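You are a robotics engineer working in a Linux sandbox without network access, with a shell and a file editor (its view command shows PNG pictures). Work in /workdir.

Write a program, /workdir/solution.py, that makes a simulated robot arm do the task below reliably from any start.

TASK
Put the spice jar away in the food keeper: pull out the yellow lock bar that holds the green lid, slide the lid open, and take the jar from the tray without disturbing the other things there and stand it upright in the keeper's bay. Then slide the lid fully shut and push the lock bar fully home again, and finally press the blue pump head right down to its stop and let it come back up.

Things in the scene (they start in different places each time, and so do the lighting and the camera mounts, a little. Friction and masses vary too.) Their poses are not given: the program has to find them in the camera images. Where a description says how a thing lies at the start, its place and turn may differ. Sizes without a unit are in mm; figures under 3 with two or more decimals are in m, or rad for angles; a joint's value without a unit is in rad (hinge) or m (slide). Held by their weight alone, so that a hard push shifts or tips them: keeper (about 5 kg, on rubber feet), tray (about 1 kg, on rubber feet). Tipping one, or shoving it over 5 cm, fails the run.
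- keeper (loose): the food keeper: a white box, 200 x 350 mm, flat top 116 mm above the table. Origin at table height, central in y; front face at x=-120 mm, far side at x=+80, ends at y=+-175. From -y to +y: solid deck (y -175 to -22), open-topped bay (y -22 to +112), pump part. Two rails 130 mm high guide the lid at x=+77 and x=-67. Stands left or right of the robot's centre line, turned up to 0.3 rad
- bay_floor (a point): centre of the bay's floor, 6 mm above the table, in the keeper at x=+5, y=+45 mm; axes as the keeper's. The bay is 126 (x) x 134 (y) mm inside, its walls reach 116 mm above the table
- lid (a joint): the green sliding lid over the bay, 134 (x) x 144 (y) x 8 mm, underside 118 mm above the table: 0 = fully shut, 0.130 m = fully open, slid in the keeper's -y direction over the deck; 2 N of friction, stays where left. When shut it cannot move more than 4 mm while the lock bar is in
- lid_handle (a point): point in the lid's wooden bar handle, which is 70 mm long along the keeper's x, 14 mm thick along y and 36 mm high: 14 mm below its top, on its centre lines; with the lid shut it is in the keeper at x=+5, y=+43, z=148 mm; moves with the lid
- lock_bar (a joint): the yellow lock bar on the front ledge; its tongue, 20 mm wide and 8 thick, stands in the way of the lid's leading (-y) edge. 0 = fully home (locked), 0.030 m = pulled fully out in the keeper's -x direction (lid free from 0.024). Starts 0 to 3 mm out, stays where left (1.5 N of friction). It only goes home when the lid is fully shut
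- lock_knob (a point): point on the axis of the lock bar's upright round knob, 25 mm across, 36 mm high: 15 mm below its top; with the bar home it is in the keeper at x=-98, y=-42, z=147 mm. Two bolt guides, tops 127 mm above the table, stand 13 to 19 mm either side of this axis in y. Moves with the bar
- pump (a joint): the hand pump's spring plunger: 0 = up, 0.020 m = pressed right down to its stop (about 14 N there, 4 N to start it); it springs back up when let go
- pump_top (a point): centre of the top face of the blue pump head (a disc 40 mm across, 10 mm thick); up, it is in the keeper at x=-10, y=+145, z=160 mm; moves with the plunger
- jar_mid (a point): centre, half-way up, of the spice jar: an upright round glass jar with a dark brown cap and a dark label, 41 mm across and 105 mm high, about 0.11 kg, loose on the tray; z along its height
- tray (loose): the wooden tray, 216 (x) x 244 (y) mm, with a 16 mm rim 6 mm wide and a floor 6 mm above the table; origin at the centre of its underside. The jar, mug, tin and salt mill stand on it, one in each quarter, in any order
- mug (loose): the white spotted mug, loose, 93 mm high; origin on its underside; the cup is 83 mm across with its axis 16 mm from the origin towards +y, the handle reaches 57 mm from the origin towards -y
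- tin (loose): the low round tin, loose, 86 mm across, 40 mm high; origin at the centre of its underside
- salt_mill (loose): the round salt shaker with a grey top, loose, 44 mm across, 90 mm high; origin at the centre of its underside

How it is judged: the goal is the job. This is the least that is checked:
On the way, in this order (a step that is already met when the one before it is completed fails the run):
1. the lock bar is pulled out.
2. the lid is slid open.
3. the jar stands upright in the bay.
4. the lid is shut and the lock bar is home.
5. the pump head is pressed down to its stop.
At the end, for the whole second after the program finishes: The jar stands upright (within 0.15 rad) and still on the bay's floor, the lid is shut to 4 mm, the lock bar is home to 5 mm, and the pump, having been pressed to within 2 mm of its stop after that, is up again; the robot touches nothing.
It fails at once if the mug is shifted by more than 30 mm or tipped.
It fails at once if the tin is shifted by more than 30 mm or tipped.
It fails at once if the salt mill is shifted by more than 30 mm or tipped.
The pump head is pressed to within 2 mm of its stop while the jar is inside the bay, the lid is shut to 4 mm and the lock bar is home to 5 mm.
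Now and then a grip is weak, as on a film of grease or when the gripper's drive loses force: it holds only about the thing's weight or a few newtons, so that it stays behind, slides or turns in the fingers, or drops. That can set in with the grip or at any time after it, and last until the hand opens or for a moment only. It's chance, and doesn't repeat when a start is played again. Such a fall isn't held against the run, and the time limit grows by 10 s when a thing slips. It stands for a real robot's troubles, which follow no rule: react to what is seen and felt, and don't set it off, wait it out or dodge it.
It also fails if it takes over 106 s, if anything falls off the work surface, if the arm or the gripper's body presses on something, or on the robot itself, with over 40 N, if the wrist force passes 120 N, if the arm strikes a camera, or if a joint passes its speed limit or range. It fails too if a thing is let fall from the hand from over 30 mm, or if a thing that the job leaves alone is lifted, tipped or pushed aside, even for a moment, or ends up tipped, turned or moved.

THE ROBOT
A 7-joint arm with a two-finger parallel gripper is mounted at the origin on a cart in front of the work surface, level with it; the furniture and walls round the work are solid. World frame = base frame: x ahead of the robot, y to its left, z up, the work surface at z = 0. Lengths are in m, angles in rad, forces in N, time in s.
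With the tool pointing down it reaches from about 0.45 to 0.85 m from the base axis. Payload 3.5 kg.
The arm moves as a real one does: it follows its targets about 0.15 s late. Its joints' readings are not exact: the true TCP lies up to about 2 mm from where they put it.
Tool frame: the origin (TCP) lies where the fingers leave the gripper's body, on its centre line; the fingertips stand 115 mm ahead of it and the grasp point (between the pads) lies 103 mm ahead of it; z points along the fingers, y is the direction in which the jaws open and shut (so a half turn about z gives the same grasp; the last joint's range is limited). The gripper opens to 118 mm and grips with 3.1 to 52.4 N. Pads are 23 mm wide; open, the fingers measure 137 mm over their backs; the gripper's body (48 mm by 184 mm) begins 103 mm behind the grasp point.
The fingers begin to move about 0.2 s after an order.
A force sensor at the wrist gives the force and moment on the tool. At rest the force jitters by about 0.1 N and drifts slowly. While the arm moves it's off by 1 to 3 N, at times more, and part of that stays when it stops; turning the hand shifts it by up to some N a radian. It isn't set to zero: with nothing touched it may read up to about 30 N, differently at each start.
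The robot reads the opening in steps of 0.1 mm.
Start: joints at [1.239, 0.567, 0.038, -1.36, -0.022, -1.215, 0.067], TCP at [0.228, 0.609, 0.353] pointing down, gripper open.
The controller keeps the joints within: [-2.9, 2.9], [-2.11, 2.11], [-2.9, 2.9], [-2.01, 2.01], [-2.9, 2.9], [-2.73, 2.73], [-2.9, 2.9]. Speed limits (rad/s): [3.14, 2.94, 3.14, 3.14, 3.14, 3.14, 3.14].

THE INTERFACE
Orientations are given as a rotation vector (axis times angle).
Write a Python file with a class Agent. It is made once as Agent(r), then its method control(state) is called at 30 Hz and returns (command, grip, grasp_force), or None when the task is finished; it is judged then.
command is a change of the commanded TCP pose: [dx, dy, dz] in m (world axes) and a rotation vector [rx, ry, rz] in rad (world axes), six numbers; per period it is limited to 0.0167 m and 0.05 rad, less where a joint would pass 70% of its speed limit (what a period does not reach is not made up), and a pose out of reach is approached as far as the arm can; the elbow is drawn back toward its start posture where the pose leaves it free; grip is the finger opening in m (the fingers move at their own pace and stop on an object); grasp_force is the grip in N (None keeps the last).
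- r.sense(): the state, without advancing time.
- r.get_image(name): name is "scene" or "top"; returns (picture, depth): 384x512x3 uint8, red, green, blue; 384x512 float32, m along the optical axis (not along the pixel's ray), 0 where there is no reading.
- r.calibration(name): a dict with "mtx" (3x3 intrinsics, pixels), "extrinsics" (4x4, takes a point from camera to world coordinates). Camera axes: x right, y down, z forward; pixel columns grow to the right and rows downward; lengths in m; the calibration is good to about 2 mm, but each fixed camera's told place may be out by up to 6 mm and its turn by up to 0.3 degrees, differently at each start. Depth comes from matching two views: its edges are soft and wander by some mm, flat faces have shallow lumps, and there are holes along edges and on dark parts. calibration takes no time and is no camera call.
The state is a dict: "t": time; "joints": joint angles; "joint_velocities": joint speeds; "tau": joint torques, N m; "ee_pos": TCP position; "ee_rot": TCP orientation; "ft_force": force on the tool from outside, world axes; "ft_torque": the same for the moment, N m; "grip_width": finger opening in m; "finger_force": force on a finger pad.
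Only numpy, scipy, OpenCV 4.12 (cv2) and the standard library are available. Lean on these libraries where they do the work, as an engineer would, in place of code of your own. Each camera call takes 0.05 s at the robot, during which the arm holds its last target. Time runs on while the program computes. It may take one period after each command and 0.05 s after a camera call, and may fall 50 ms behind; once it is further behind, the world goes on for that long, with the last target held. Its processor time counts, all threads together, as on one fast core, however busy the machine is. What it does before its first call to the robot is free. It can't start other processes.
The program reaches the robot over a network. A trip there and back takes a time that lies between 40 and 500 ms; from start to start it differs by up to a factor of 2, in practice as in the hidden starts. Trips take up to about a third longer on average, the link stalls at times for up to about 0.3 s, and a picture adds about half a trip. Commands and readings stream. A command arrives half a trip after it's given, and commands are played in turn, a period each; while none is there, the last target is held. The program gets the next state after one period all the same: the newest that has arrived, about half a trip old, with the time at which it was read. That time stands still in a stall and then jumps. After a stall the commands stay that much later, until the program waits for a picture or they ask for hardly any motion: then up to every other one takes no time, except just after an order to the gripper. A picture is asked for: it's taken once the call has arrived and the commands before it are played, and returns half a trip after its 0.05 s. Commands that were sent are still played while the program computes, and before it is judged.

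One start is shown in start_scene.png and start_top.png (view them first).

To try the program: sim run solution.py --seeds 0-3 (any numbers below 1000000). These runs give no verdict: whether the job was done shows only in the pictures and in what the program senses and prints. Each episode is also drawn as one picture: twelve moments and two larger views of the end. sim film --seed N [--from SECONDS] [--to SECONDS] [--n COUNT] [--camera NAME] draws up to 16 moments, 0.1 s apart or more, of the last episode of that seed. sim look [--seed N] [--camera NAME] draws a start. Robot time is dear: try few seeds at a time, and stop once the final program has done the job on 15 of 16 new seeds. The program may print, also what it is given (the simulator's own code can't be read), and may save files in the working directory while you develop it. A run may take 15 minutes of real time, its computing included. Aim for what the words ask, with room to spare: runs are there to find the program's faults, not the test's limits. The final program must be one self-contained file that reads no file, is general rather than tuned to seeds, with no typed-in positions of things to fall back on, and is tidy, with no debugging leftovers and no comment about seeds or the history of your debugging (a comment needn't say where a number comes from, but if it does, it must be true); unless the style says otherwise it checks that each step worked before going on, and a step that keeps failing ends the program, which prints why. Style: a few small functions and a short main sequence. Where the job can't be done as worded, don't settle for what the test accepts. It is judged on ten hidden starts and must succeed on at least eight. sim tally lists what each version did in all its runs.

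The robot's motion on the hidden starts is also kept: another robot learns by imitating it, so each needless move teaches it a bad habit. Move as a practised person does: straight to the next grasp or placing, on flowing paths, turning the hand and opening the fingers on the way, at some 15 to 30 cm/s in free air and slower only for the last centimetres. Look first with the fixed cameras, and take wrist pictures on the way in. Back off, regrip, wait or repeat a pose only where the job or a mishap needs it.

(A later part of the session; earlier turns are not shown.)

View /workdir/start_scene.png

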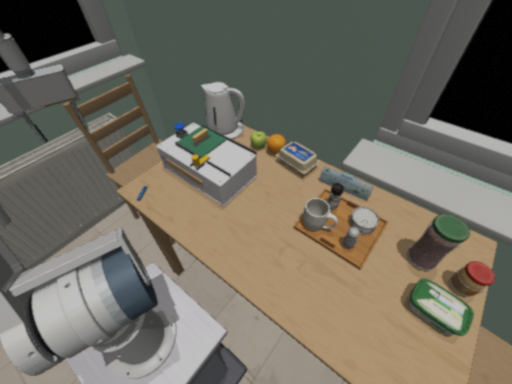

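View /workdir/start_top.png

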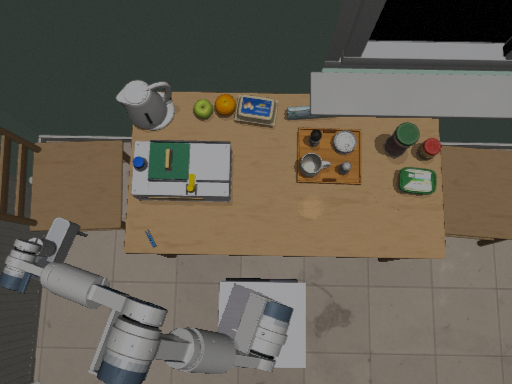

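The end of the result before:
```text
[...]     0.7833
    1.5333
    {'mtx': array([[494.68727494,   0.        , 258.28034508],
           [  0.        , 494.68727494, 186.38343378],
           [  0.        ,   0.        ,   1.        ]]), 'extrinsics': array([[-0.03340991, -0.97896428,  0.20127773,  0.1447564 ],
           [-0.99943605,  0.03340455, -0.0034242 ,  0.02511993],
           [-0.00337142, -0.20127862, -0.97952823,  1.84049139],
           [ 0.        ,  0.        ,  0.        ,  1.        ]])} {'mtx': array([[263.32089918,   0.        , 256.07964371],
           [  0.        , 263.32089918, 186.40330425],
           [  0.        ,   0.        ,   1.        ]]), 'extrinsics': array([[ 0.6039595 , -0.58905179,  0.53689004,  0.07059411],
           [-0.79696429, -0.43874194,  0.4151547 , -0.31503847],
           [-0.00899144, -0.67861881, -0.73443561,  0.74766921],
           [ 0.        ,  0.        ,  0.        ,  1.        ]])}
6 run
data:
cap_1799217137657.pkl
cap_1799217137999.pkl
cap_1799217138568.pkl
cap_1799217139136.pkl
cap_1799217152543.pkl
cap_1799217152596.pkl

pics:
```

```bash
cd /workdir; cat > dev/view.py <<'E'
import numpy as np,cv2,pickle,glob
fs=sorted(glob.glob('data/cap_*.pkl'))
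def cloud(dep,cal):
    K=cal['mtx'];T=cal['extrinsics'];v,u=np.mgrid[:384,:512]
    p=np.stack([(u-K[0,2])/K[0,0]*dep,(v-K[1,2])/K[1,1]*dep,dep],-1)
    return p@T[:3,:3].T+T[:3,3]
rows=[]
for f in fs:
    d=pickle.load(open(f,'rb'))
    print(f,d['s']['t'],d['top_cal']['extrinsics'][:3,3])
    im,dep=d['top'][0];P=cloud(dep,d['top_cal'])
    h=cv2.applyColorMap(np.clip((P[...,2]+.02)/.2*255,0,255).astype(np.uint8),cv2.COLORMAP_TURBO);h[dep==0]=0
    rows.append(cv2.resize(np.hstack([im[80:260,90:440,::-1],h[80:260,90:440]]),None,fx=2.5,fy=2.5,interpolation=cv2.INTER_CUBIC))
cv2.imwrite('pics/a.png',np.vstack(rows[:3]));cv2.imwrite('pics/b.png',np.vstack(rows[3:]))
rows=[]
for f in fs[:4]:
    d=pickle.load(open(f,'rb'))
    im,dep=d['scene'][0];P=cloud(dep,d['scene_cal'])
    h=cv2.applyColorMap(np.clip((P[...,2]+.02)/.2*255,0,255).astype(np.uint8),cv2.COLORMAP_TURBO);h[dep==0]=0
    rows.append(cv2.resize(np.hstack([im[90:300,110:460,::-1],h[90:300,110:460]]),None,fx=2.5,fy=2.5,interpolation=cv2.INTER_CUBIC))
cv2.imwrite('pics/c.png',np.vstack(rows))
E
python3 dev/view.py
```

View /workdir/pics/a.png

View /workdir/pics/b.png

View /workdir/pics/c.png

```text
data/cap_1799217137657.pkl 1.4833 [0.16966943 0.01877798 1.83767132]
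data/cap_1799217137999.pkl 1.7917 [0.1681472  0.02672867 1.81388544]
data/cap_1799217138568.pkl 2.0833 [0.15441912 0.01920411 1.84275442]
data/cap_1799217139136.pkl 1.5 [0.16837097 0.03741927 1.8183692 ]
data/cap_1799217152543.pkl 1.5333 [0.1447564  0.02511993 1.84049139]
data/cap_1799217152596.pkl 2.0833 [0.17033728 0.0249354  1.81048318]
```

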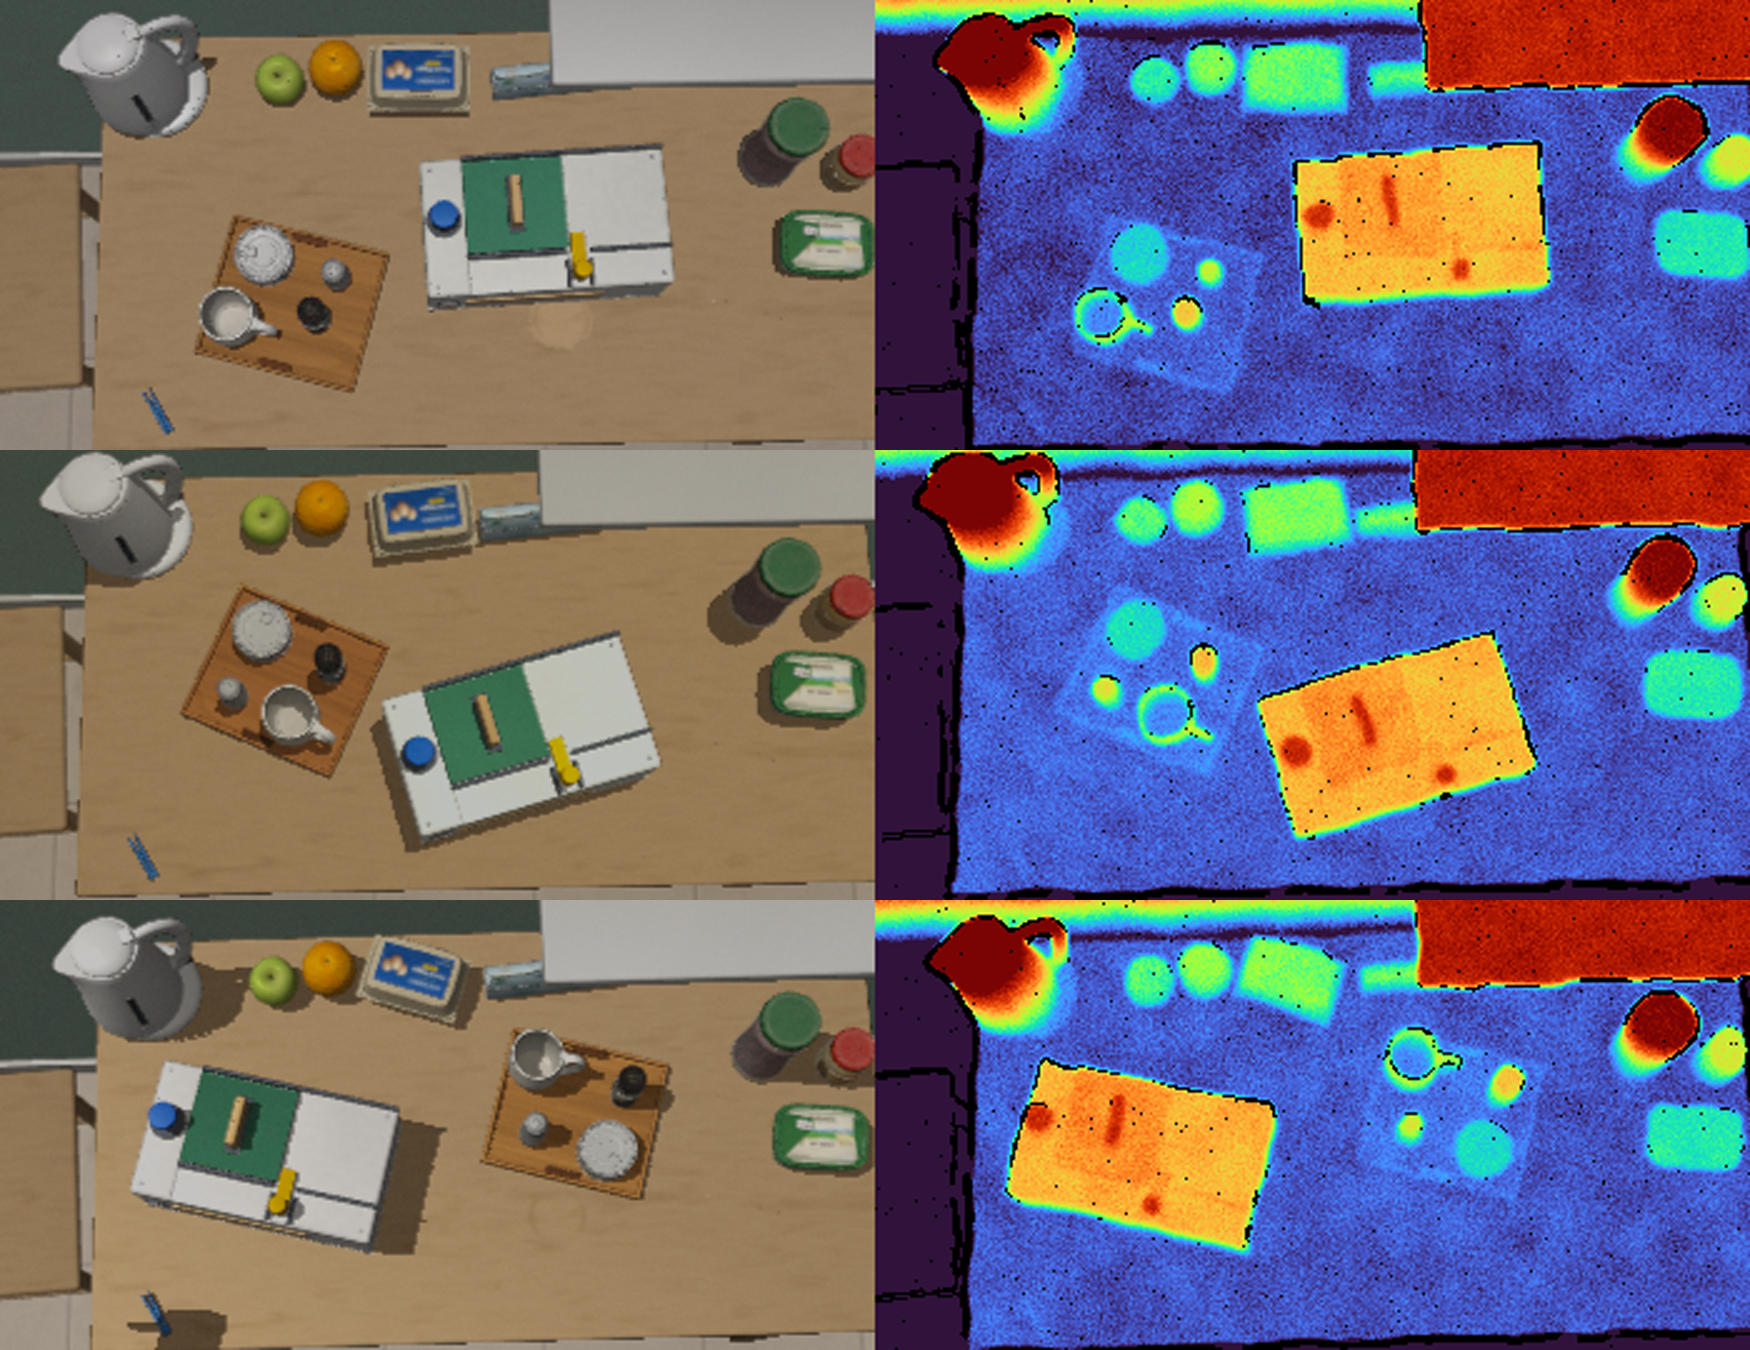

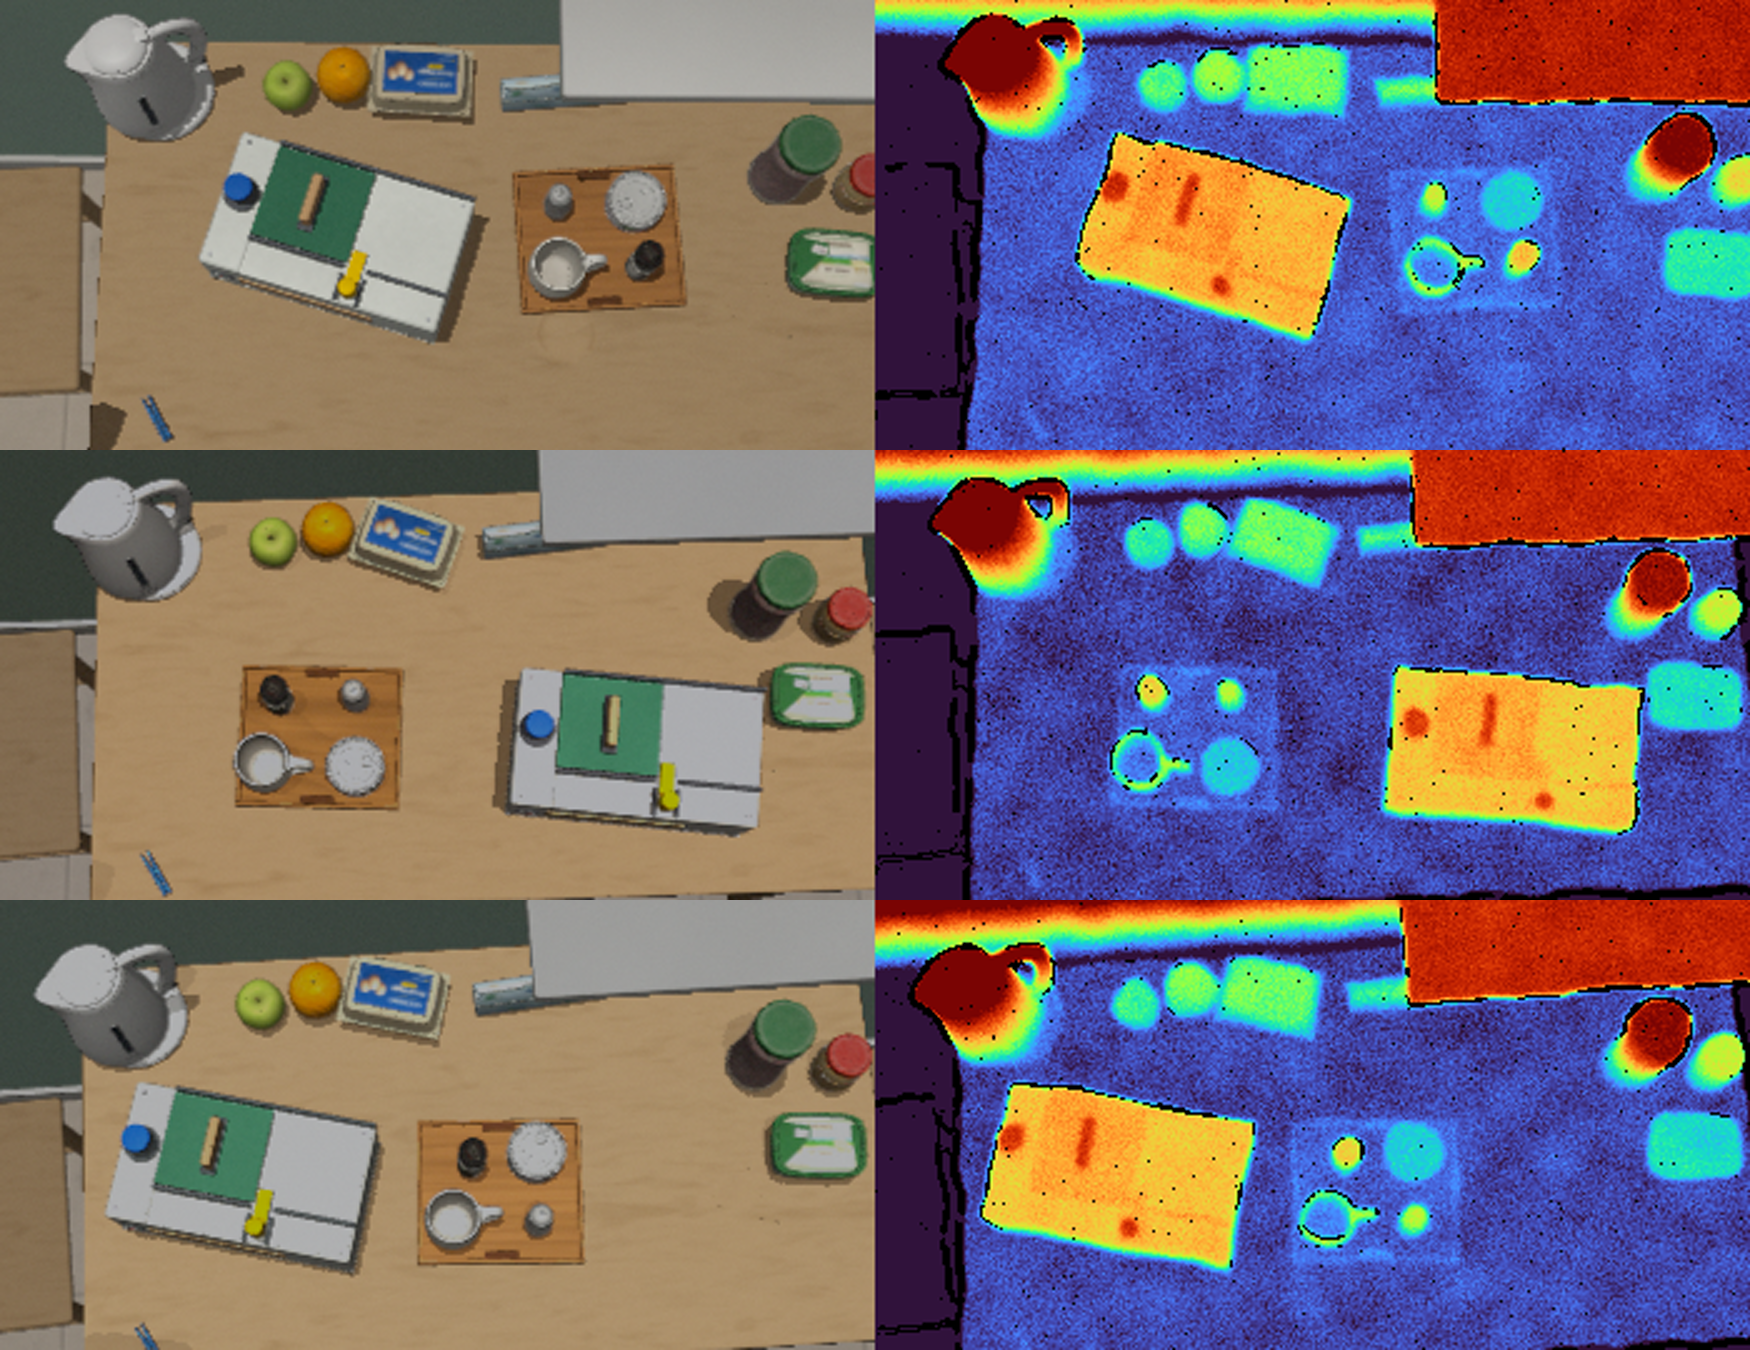

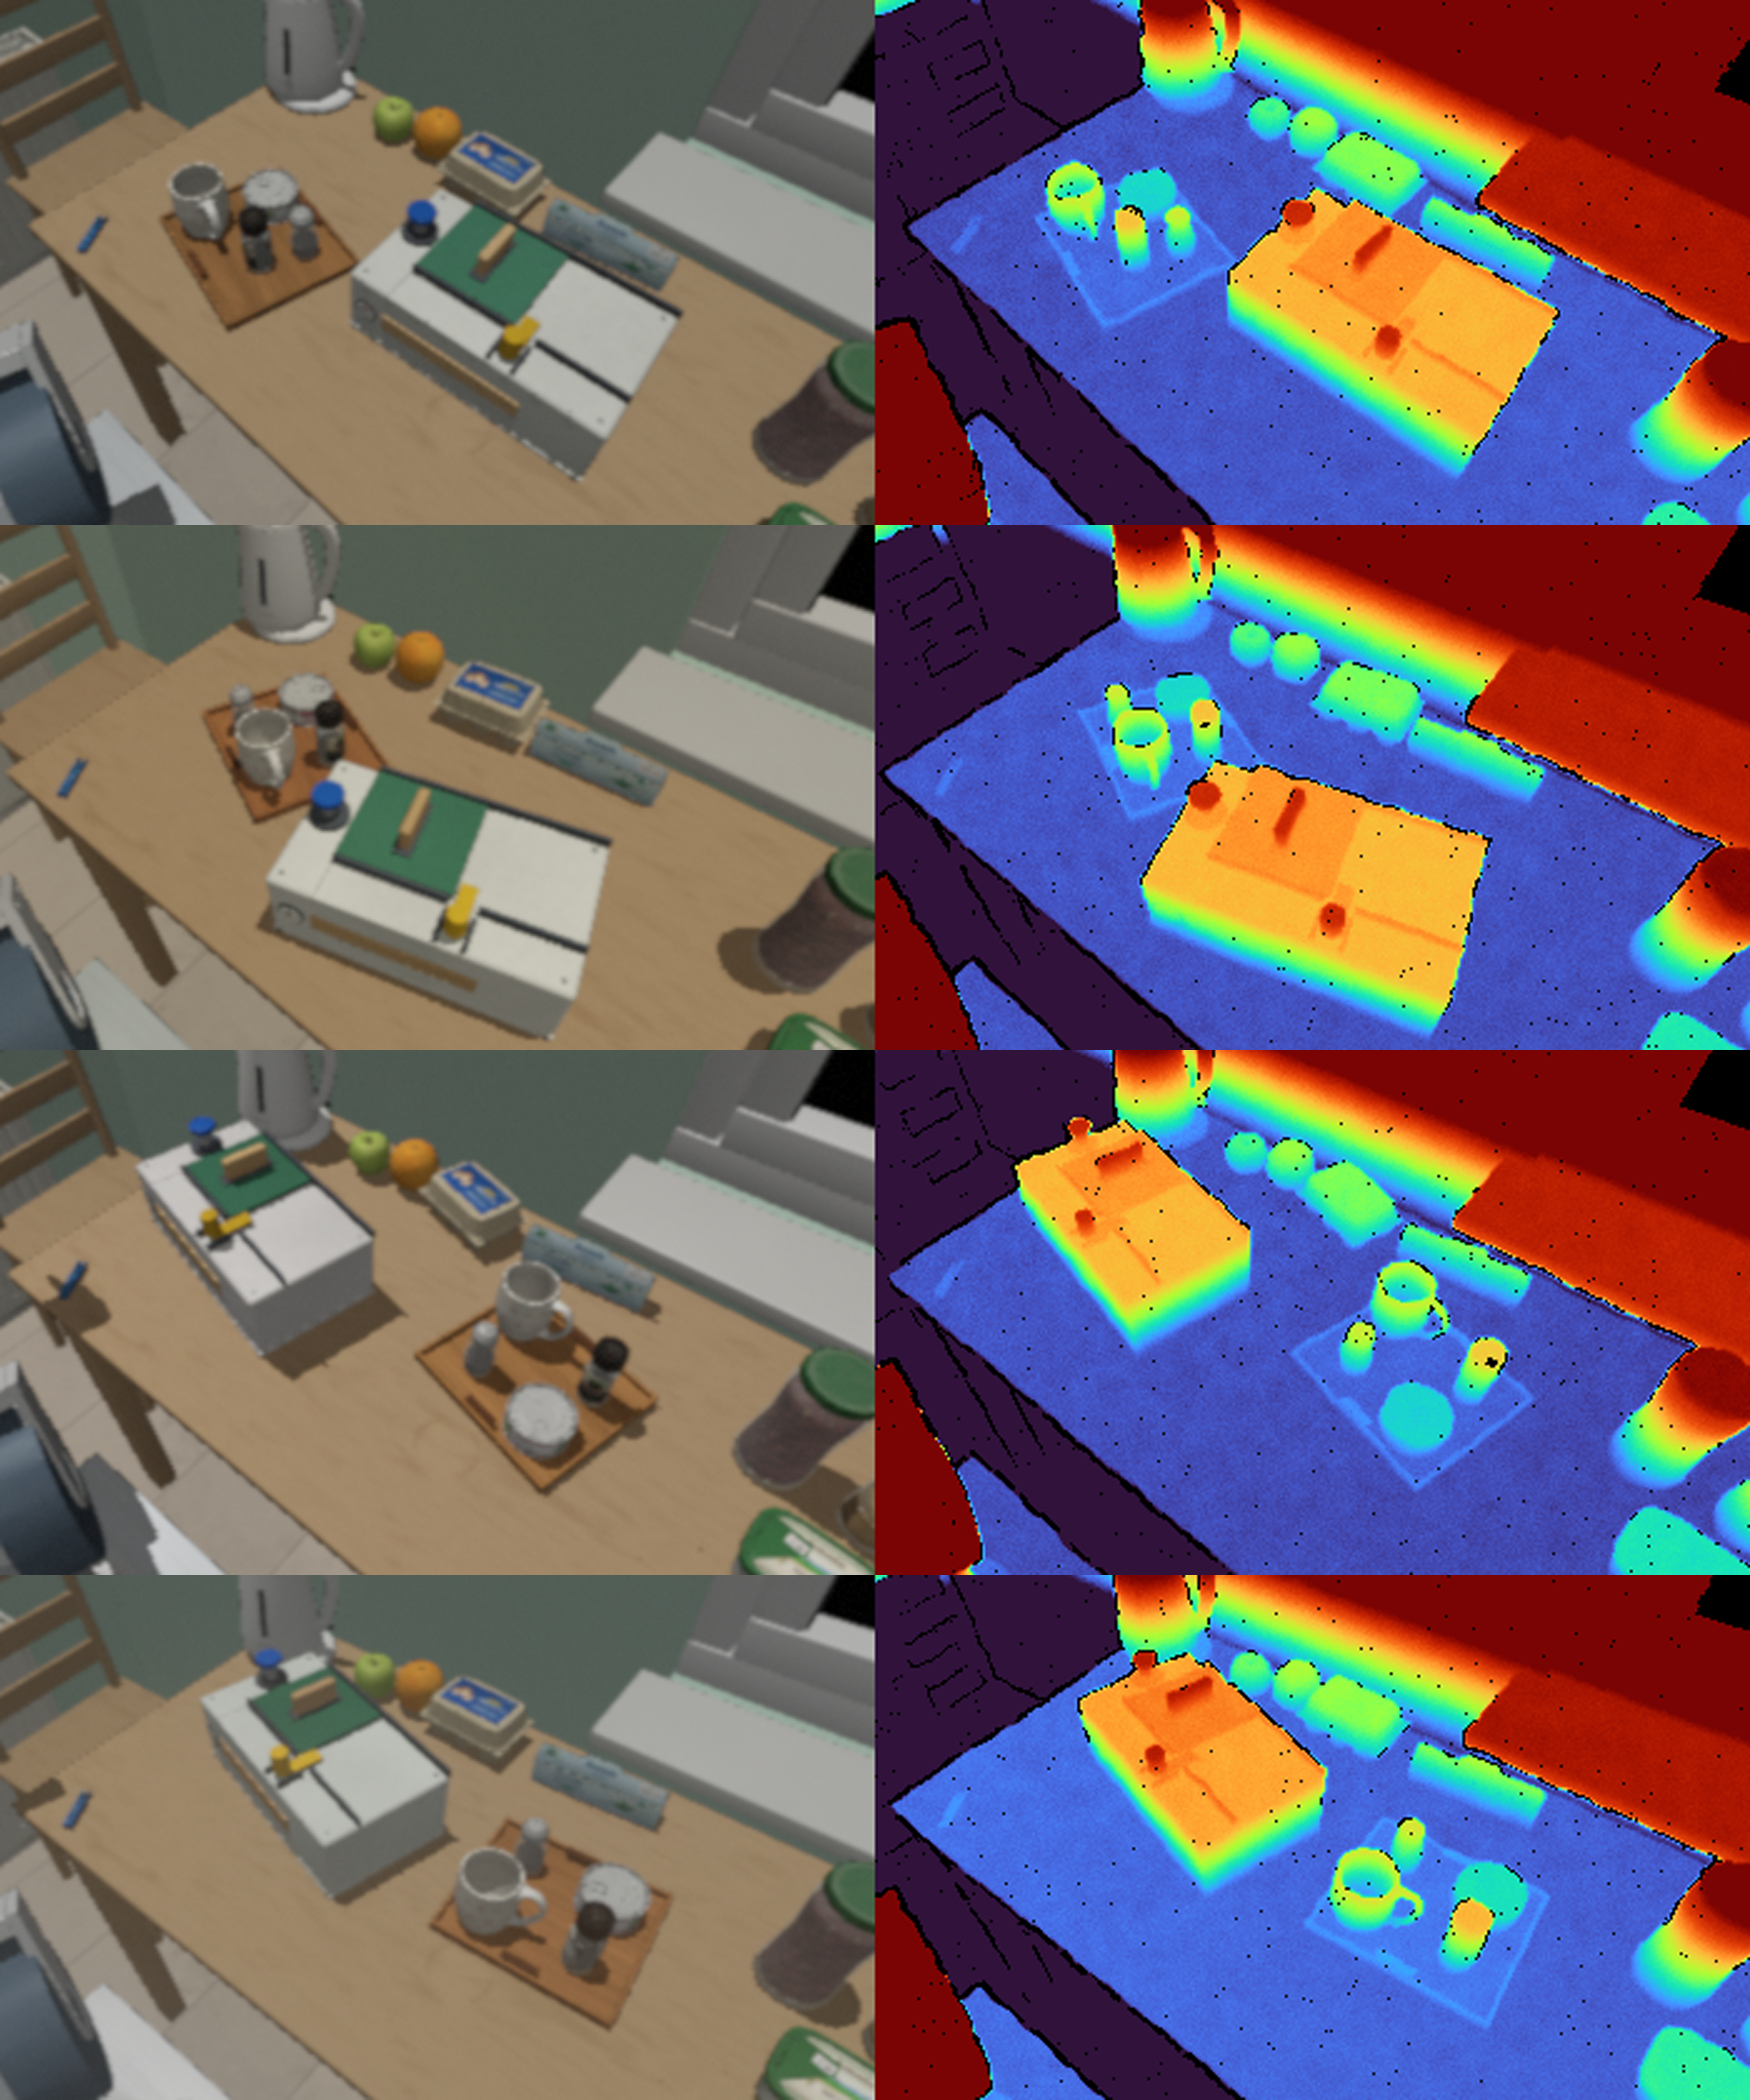

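```bash
cd /workdir; cat > dev/p1.py <<'E'
import numpy as np,cv2,pickle,glob
from scipy.spatial.transform import Rotation as Ro
np.set_printoptions(precision=1,suppress=True,linewidth=200)
fs=sorted(glob.glob('data/cap_*.pkl'))
def rays(K):
    v,u=np.mgrid[:384,:512]
    return np.stack([(u-K[0,2])/K[0,0],(v-K[1,2])/K[1,1],np.ones_like(u)],-1)
def blob(m,fill=True):
    n,l,s,c=cv2.connectedComponentsWithStats(m.astype(np.uint8))
    k=1+np.argmax(s[1:,4]);m=(l==k).astype(np.uint8)
    if fill: cv2.fillConvexPoly(m,cv2.convexHull(cv2.findNonZero(m)),1)
    return m>0
for f in fs:
    d=pickle.load(open(f,'rb'));print(f)
    for lev in (0,1):
      out=[]
      for n in('top','scene'):
        im,dep=d[n][0];cal=d[n+'_cal'];T=cal['extrinsics'].copy();r=rays(cal['mtx'])
        D=r@T[:3,:3].T;o=T[:3,3].copy();P=o+D*dep[...,None]
        m=(dep>0)&(abs(P[...,2])<.02)&(P[...,0]>.35)&(P[...,0]<.85)&(abs(P[...,1])<.55)
        Q=P[m];A=np.c_[Q[:,:2],np.ones(len(Q))];w=np.ones(len(Q),bool)
        for _ in range(4):
            c=np.linalg.lstsq(A[w],Q[w,2],rcond=None)[0];e=Q[:,2]-A@c;w=abs(e)<2.2*e[w].std()
        if lev:
            D=D@Ro.from_rotvec([-c[1],c[0],0]).as_matrix().T;P=o+D*dep[...,None];dz=np.median(P[m][w][:,2]);o[2]-=dz;P[...,2]-=dz
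        else: print(' ',n,'tilt deg',np.degrees(c[:2]).round(2).tolist(),'z under cam',round(1e3*(c[2]+c[:2]@o[:2]),1),'sd',round(e[w].std()*1e3,1))
        hsv=cv2.cvtColor(im,cv2.COLOR_RGB2HSV).astype(int);H,S,V=hsv.transpose(2,0,1);Z=P[...,2]
        at=lambda m,z:(o+D[m]*((z-o[2])/D[m][:,2:]))[:,:2]
        g=blob((H>55)&(H<90)&(S>80)&(abs(Z-.126)<.02))
        b=blob((H>95)&(H<125)&(S>120)&(abs(Z-.15)<.03))
        j=blob((V<60)&(abs(Z-.108)<.012)&(P[...,0]>.35)&(P[...,0]<.78)&(abs(P[...,1])<.45)&(np.linalg.norm(P[...,:2]-P[g][:,:2].mean(0),axis=-1)>.22))
        out.append(np.r_[at(g,.125).mean(0),at(b,.155).mean(0),P[j][:,:2].mean(0),np.median(Z[g]),np.median(Z[b]),np.median(Z[j])]*1e3)
        if lev: print('   hsv',np.median(hsv[g],0),np.median(hsv[b],0),np.median(hsv[j],0))
      print('  lev',lev,out[0],'diff',out[1]-out[0])
E
python3 dev/p1.py
python3 - <<'E'
import pickle,glob,cv2,numpy as np
fs=sorted(glob.glob('/workdir/data/cap_*.pkl'))
d=pickle.load(open(fs[1],'rb'))
a=cv2.resize(d['scene'][0][0][170:285,205:365,::-1],None,fx=7,fy=7,interpolation=cv2.INTER_CUBIC)
d=pickle.load(open(fs[3],'rb'))
b=cv2.resize(d['scene'][0][0][165:280,250:410,::-1],None,fx=7,fy=7,interpolation=cv2.INTER_CUBIC)
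cv2.imwrite('/workdir/pics/a.png',np.vstack([a,b]))
E
```

View /workdir/pics/a.png

```text
data/cap_1799217137657.pkl
  top tilt deg [-0.28, -0.14] z under cam -2.0 sd 5.1
  scene tilt deg [0.1, -0.14] z under cam -0.5 sd 1.4
  lev 0 [ 577.1 -111.8  555.8  -10.6  425.2  176.9  122.8  151.9  106.8] diff [ -0.7   3.6  -0.1   5.3 -17.1 -26.9   3.4   6.8   1.8]
   hsv [ 76. 121. 112.] [107. 187. 158.] [15. 40. 37.]
   hsv [ 75. 109. 107.] [108. 199. 143.] [15. 44. 35.]
  lev 1 [ 586.3 -107.8  564.8   -6.6  433.4  180.8  126.5  155.7  109.8] diff [-10.8   1.3  -9.7   3.  -25.8 -27.2  -0.    3.5  -0.1]
data/cap_1799217137999.pkl
  top tilt deg [-0.21, 0.3] z under cam 2.6 sd 4.8
  scene tilt deg [0.08, 0.21] z under cam -3.1 sd 1.4
  lev 0 [462.6 -69.5 420.8  23.9 552.7 147.8 125.8 157.  110.4] diff [  4.8 -13.1   5.2 -10.5  -7.7 -33.5  -1.    0.9  -1.1]
   hsv [ 72. 122. 110.] [107. 203. 160.] [15. 54. 33.]
   hsv [ 71. 106. 110.] [108. 198. 155.] [15. 62. 37.]
  lev 1 [468.7 -78.4 426.7  15.1 558.5 138.8 124.8 155.5 109.2] diff [ -1.1  -5.8  -0.7  -3.1 -30.2 -41.4   1.8   3.9   1. ]
data/cap_1799217138568.pkl
  top tilt deg [0.3, 0.04] z under cam -1.7 sd 5.1
  scene tilt deg [0.1, 0.3] z under cam -5.1 sd 1.5
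  lev 0 [ 560.5  282.   569.   383.9  612.6 -285.4  127.3  155.9  107.9] diff [-11.6  -1.2  -6.1   2.7 -69.7  -3.2  -2.    3.   -1.4]
   hsv [ 74. 126. 100.] [108. 181. 169.] [15.  51.  35.5]
   hsv [ 74. 110. 100.] [109. 189. 152.] [15. 49. 38.]
  lev 1 [ 551.5  280.8  560.1  382.6  603.1 -287.   126.9  155.3  107.7] diff [ -3.   -2.3   2.    1.3 -59.   -4.7  -0.5   4.1   2.6]
data/cap_1799217139136.pkl
  top tilt deg [0.17, -0.07] z under cam -1.5 sd 4.8
  scene tilt deg [-0.19, 0.25] z under cam 4.0 sd 1.4
  lev 0 [ 598.3  188.2  612.3  288.6  527.3 -285.9  125.   154.5  107.6] diff [ -3.   -1.2  -0.6   4.3 -10.9  -4.3   6.1   9.6   6.3]
   hsv [ 75. 126.  97.] [107. 209. 159.] [13. 46. 36.]
   hsv [ 71.  83. 102.] [110. 169. 151.] [14. 66. 55.]
  lev 1 [ 593.5  190.4  607.6  290.8  522.3 -283.8  125.6  155.2  107.8] diff [ -0.  -10.1   1.4  -5.9  -3.6  -9.3   0.9   3.9   3.4]
data/cap_1799217152543.pkl
  top tilt deg [-0.29, 0.04] z under cam -4.2 sd 5.3
  scene tilt deg [-0.08, -0.08] z under cam 0.0 sd 1.5
  lev 0 [ 478.3 -246.3  475.4 -143.7  535.7  219.9  120.7  147.5  104. ] diff [ 2.1 -4.2  4.5  0.1 11.9  7.3  5.2 11.5  3.5]
   hsv [ 75. 123. 126.] [107. 193. 178.] [15. 56. 41.]
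   hsv [ 74. 107. 130.] [108. 197. 179.] [15. 58. 43.]
  lev 1 [ 488.2 -248.4  485.  -145.1  546.2  221.4  126.9  153.6  108.8] diff [-6.4 -1.1 -3.7  2.6  2.4  6.6 -0.3  6.3  0.2]
data/cap_1799217152596.pkl
  top tilt deg [-0.37, 0.02] z under cam -2.3 sd 5.0
  scene tilt deg [-0.13, -0.03] z under cam 4.1 sd 1.4
  lev 0 [557.8 300.  568.6 401.3 531.2 -60.  120.8 148.4 103.5] diff [  0.1  -0.    2.5   3.2 -13.  -10.2   8.9  13.8   9.5]
   hsv [ 75. 120. 124.] [106. 210. 179.] [15. 45. 40.]
   hsv [ 71.  90. 116.] [108. 182. 156.] [14. 75. 58.]
  lev 1 [569.9 300.1 580.3 402.1 536.5 -59.8 125.5 152.7 108.1] diff [-12.5  -2.3  -9.9  -0.4 -11.   -7.1   1.4   6.9   2. ]
```

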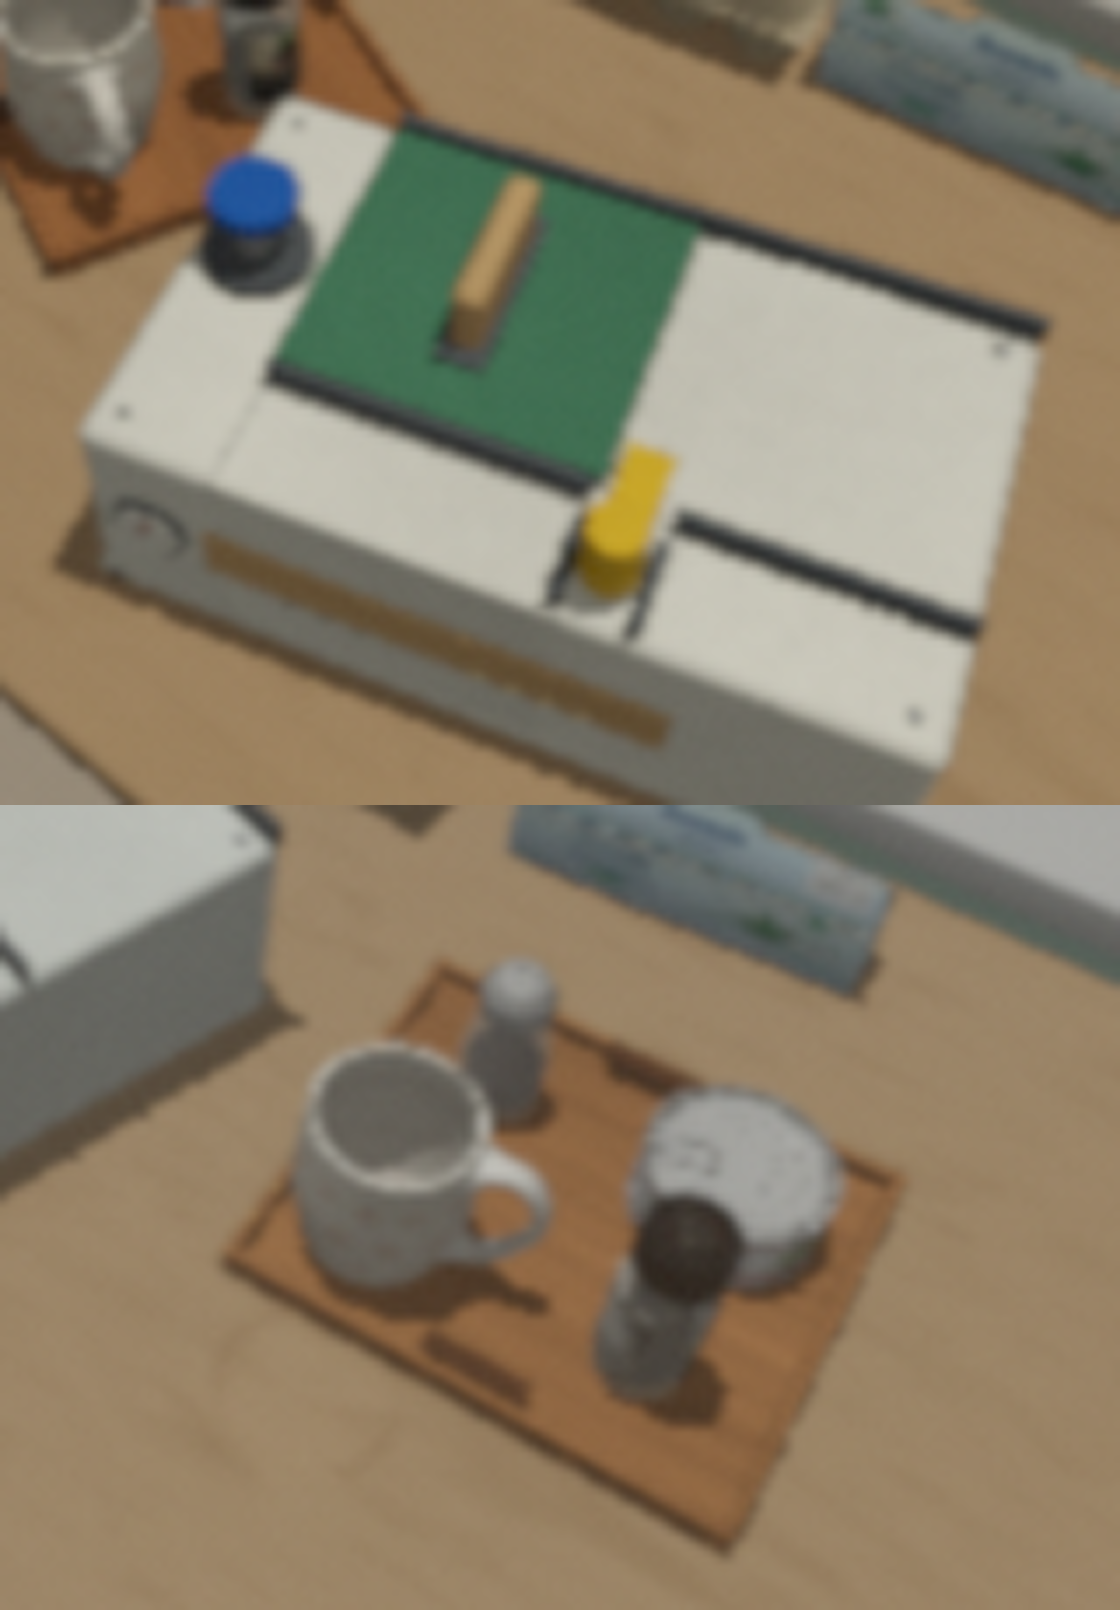

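```bash
cd /workdir; cat > dev/vis.py <<'E'
import cv2, numpy as np
from scipy.spatial.transform import Rotation
class View:
    def __init__(self, image, depth, cal, fix=None):
        K,T=cal['mtx'],cal['extrinsics']
        v,u=np.mgrid[:384,:512]
        self.rays=np.stack([(u-K[0,2])/K[0,0],(v-K[1,2])/K[1,1],np.ones_like(u)],-1)@T[:3,:3].T
        self.eye=T[:3,3].copy()
        ok=depth>0
        P=self.eye+self.rays*depth[...,None]
        m=ok&(abs(P[...,2])<.025)&(P[...,0]>.25)&(P[...,0]<.9)&(abs(P[...,1])<.7)
        self.hsv=cv2.cvtColor(image,cv2.COLOR_RGB2HSV)
        ref=np.median(self.hsv[m],0)
        m&=(abs(self.hsv-ref)<[2.5,18,30]).all(-1)
        m=cv2.erode(m.astype(np.uint8),np.ones((3,3)))>0
        Q=P[m];A=np.c_[Q[:,:2],np.ones(len(Q))]
        c=np.linalg.lstsq(A,Q[:,2],rcond=None)[0]
        self.c=c;self.tm=m
        self.rays=self.rays@Rotation.from_rotvec([-c[1],c[0],0]).as_matrix().T
        self.eye[2]-=np.median((self.eye+self.rays*depth[...,None])[m][:,2])
        self.P=self.eye+self.rays*depth[...,None]; self.P[~ok]=np.nan
        self.z=self.P[...,2]
    def at(s,m,z): return (s.eye+s.rays[m]*((z-s.eye[2])/s.rays[m][:,2:]))[:,:2]
def blobs(m,least=8):
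    n,l,s,c=cv2.connectedComponentsWithStats(m.astype(np.uint8))
    return [l==k for k in 1+np.argsort(-s[1:,4]) if s[k,4]>=least]
def hull(m):
    m=m.astype(np.uint8);cv2.fillConvexPoly(m,cv2.convexHull(cv2.findNonZero(m)),1);return m>0
def keeper(w):
    H,S,V=w.hsv.transpose(2,0,1);Z=w.z
    g=blobs((H>55)&(H<90)&(S>60)&(abs(Z-.126)<.02))[0]
    lid=w.at(hull(g),.126).mean(0)
    near=np.linalg.norm(w.P[...,:2]-lid,axis=-1)<.28
    b=blobs((H>95)&(H<125)&(S>120)&(abs(Z-.15)<.03)&near)[0]
    pump=w.at(hull(b),.155).mean(0)
    y=blobs((H>19)&(H<32)&(S>160)&(Z>.14)&near)[0]
    knob=w.P[y][:,:2].mean(0)
    top=max(blobs((Z>.1)&(Z<.175)&near),key=lambda m:(m&g).sum())
    c,wh,a=cv2.minAreaRect((w.P[top][:,:2]*1e3).astype(np.float32))
    a=(np.radians(a)+np.pi/4)%(np.pi/2)-np.pi/4
    d=pump-lid;a2=np.arctan2(d[1],d[0])-np.arctan2(102,-15)
    wt=hull(top&(S<50)&(V>.8*np.median(V[top&(S<50)]))&(Z<.13))
    c3,wh3,a3=cv2.minAreaRect((w.at(wt,.116)*1e3).astype(np.float32));a3=(np.radians(a3)+np.pi/4)%(np.pi/2)-np.pi/4
    R=np.array([[np.cos(a),-np.sin(a)],[np.sin(a),np.cos(a)]])
    return dict(a=np.r_[a,a2,a3],wh=np.r_[wh,wh3],o=np.r_[lid-R@[.005,.043],pump-R@[-.01,.145],np.array(c)/1e3-R@[-.02,0],np.array(c3)/1e3-R@[-.02,0],knob-R@[-.099,-.042]],lid=lid)
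def jar(w,lid):
    V=w.hsv[...,2];Z=w.z;P=w.P
    area=(P[...,0]>.3)&(P[...,0]<.8)&(abs(P[...,1])<.5)&(np.linalg.norm(P[...,:2]-lid,axis=-1)>.2)
    out=[]
    for m in blobs((V<75)&(abs(Z-.107)<.012)&area,20):
        p=w.at(hull(m),.105); wh=cv2.minAreaRect((p*1e3).astype(np.float32))[1]
        if min(wh)>20 and max(wh)<70: out.append((p.mean(0),wh,np.median(P[m][:,:2],0)))
    return out
if __name__=='__main__':
    import pickle,glob
    np.set_printoptions(precision=1,suppress=True,linewidth=200)
    for f in sorted(glob.glob('data/cap_*.pkl')):
        d=pickle.load(open(f,'rb'));print(f);r=[]
        for n in('top','scene'):
            w=View(*d[n][0],d[n+'_cal']);k=keeper(w);j=jar(w,k['lid'])
            print(' ',np.degrees(w.c[:2]).round(2).tolist(),k['a']*1e3,k['wh'],k['o']*1e3,[(a*1e3,np.array(b),c*1e3) for a,b,c in j]);r.append(np.r_[k['o'],j[0][0],j[0][2]])
        print('  diff',(r[1]-r[0])*1e3)
E
python3 dev/vis.py
```

```text
data/cap_1799217137657.pkl
  [-0.11, -0.19] [50.9 57.7 47.8] [209.  351.3 197.9 349.6] [ 578.2 -150.   577.4 -149.4  581.2 -152.3  576.1 -150.5  578.1 -152.4] [(array([432.3, 184.7]), array([36. , 28.4]), array([430.8, 184.3])), (array([ 661.3, -477.1]), array([60.6, 20.6]), array([ 654.7, -470.8]))]
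  [0.11, -0.17] [56.6 38.3 44. ] [228.4 353.1 200.  347.2] [ 571.9 -150.3  573.3 -147.3  586.6 -144.2  570.8 -148.2  570.5 -147.5] [(array([ 643.3, -479.6]), array([54., 27.]), array([ 634.4, -479. ])), (array([427.6, 181.9]), array([47.9, 33.8]), array([424.9, 177.4]))]
  diff [  -6.3   -0.4   -4.1    2.1    5.4    8.1   -5.3    2.2   -7.6    5.   211.  -664.3  203.6 -663.3]
data/cap_1799217137999.pkl
  [-0.17, 0.21] [267.  275.8 259.6] [203.9 347.  198.9 345.9] [ 474.  -118.5  473.4 -119.3  476.9 -119.6  472.3 -119.2  474.4 -119.4] [(array([563.7, 143.3]), array([28.3, 32.8]), array([562.5, 143.2])), (array([ 649.3, -472.1]), array([54.8, 20.5]), array([ 641.6, -468. ]))]
  [0.08, 0.19] [269.1 253.7 269.4] [224.5 353.8 198.2 347.2] [ 473.4 -126.8  474.3 -124.9  486.5 -120.3  474.  -126.   472.2 -125.8] [(array([ 644.4, -482.3]), array([46.6, 22.6]), array([ 638.6, -481.1])), (array([570.2, 136.9]), array([50.9, 32.1]), array([567.8, 134.5]))]
  diff [  -0.6   -8.3    0.9   -5.6    9.6   -0.8    1.7   -6.8   -2.2   -6.4   80.8 -625.6   76.1 -624.3]
data/cap_1799217138568.pkl
  [0.2, 0.09] [-248.9 -230.  -251.3] [352.  207.5 348.1 197.5] [539.2 238.9 537.2 238.1 540.8 239.1 537.3 240.4 540.1 239.8] [(array([ 606.6, -288.7]), array([32.6, 41.5]), array([ 605.5, -288.6]))]
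  [0.08, 0.3] [-248.5 -275.5 -242.6] [405.  214.6 345.3 198.5] [533.3 238.  536.5 241.1 548.4 262.6 532.5 239.6 532.7 235.1] [(array([ 604.1, -286.8]), array([47.7, 35.5]), array([ 601.2, -286. ])), (array([ 639. , -481.9]), array([43.8, 22.9]), array([ 634.2, -481.8]))]
  diff [-5.9 -0.9 -0.6  2.9  7.6 23.6 -4.8 -0.8 -7.5 -4.7 -2.6  1.9 -4.3  2.6]
data/cap_1799217139136.pkl
  [0.08, -0.02] [-284.5 -288.3 -293.2] [352.6 206.9 348.4 196.7] [579.2 149.  579.3 147.4 580.7 149.  576.9 149.9 579.4 151.8] [(array([ 526.4, -286.3]), array([32.3, 38.9]), array([ 525.8, -285.7])), (array([ 651.7, -476.2]), array([61.5, 22.5]), array([ 645.8, -472.2]))]
  [-0.21, 0.26] [-298.7 -310.1 -293.1] [369.6 218.3 346.9 197.9] [574.5 139.9 576.3 143.5 587.3 147.1 573.6 141.6 574.  139.8] [(array([ 522.9, -292.8]), array([46.4, 38.7]), array([ 518.2, -293.3]))]
  diff [ -4.7  -9.1  -3.1  -4.    6.7  -1.8  -3.3  -8.3  -5.4 -12.1  -3.4  -6.5  -7.7  -7.7]
data/cap_1799217152543.pkl
  [-0.13, -0.05] [-126.8 -121.3 -134.5] [353.8 207.2 349.9 197.7] [ 472.8 -287.9  472.3 -287.7  471.9 -292.9  469.4 -288.5  471.  -286.5] [(array([552.9, 229.8]), array([29. , 37.3]), array([551.4, 229.4])), (array([ 648.4, -478.1]), array([51.4, 20.2]), array([ 644.5, -470.8]))]
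  [-0.06, -0.09] [-127.3 -148.2 -126.7] [355.4 223.8 348.1 200.1] [ 470.6 -291.6  472.8 -287.4  484.3 -288.5  471.7 -288.3  468.7 -287.3] [(array([ 648.5, -479.3]), array([53.2, 26.2]), array([ 643.1, -477.5])), (array([551.3, 230.7]), array([45.7, 29.4]), array([549. , 227.8]))]
  diff [  -2.3   -3.7    0.5    0.2   12.4    4.4    2.3    0.3   -2.3   -0.8   95.5 -709.2   91.6 -706.8]
data/cap_1799217152596.pkl
  [-0.23, 0.03] [-253.3 -250.5 -259. ] [351.9 208.2 348.5 197.5] [550.1 259.5 549.8 259.2 551.1 258.6 547.4 259.2 548.1 260.3] [(array([537.5, -61.5]), array([30.5, 33. ]), array([537.2, -61.7])), (array([ 648.7, -478. ]), array([63. , 25.9]), array([ 642.7, -471.4]))]
  [-0.14, -0.03] [-258.4 -273.8 -248.9] [363.  213.6 346.9 197. ] [541.3 257.1 543.1 259.1 551.4 261.9 541.  256.8 542.7 256.2] [(array([ 642.5, -479.4]), array([54.4, 26.3]), array([ 634.4, -477.8])), (array([531.9, -64. ]), array([45.1, 31.9]), array([528.2, -65.2]))]
  diff [  -8.8   -2.4   -6.6   -0.     0.3    3.3   -6.4   -2.4   -5.4   -4.1  105.  -417.9   97.2 -416.1]
```

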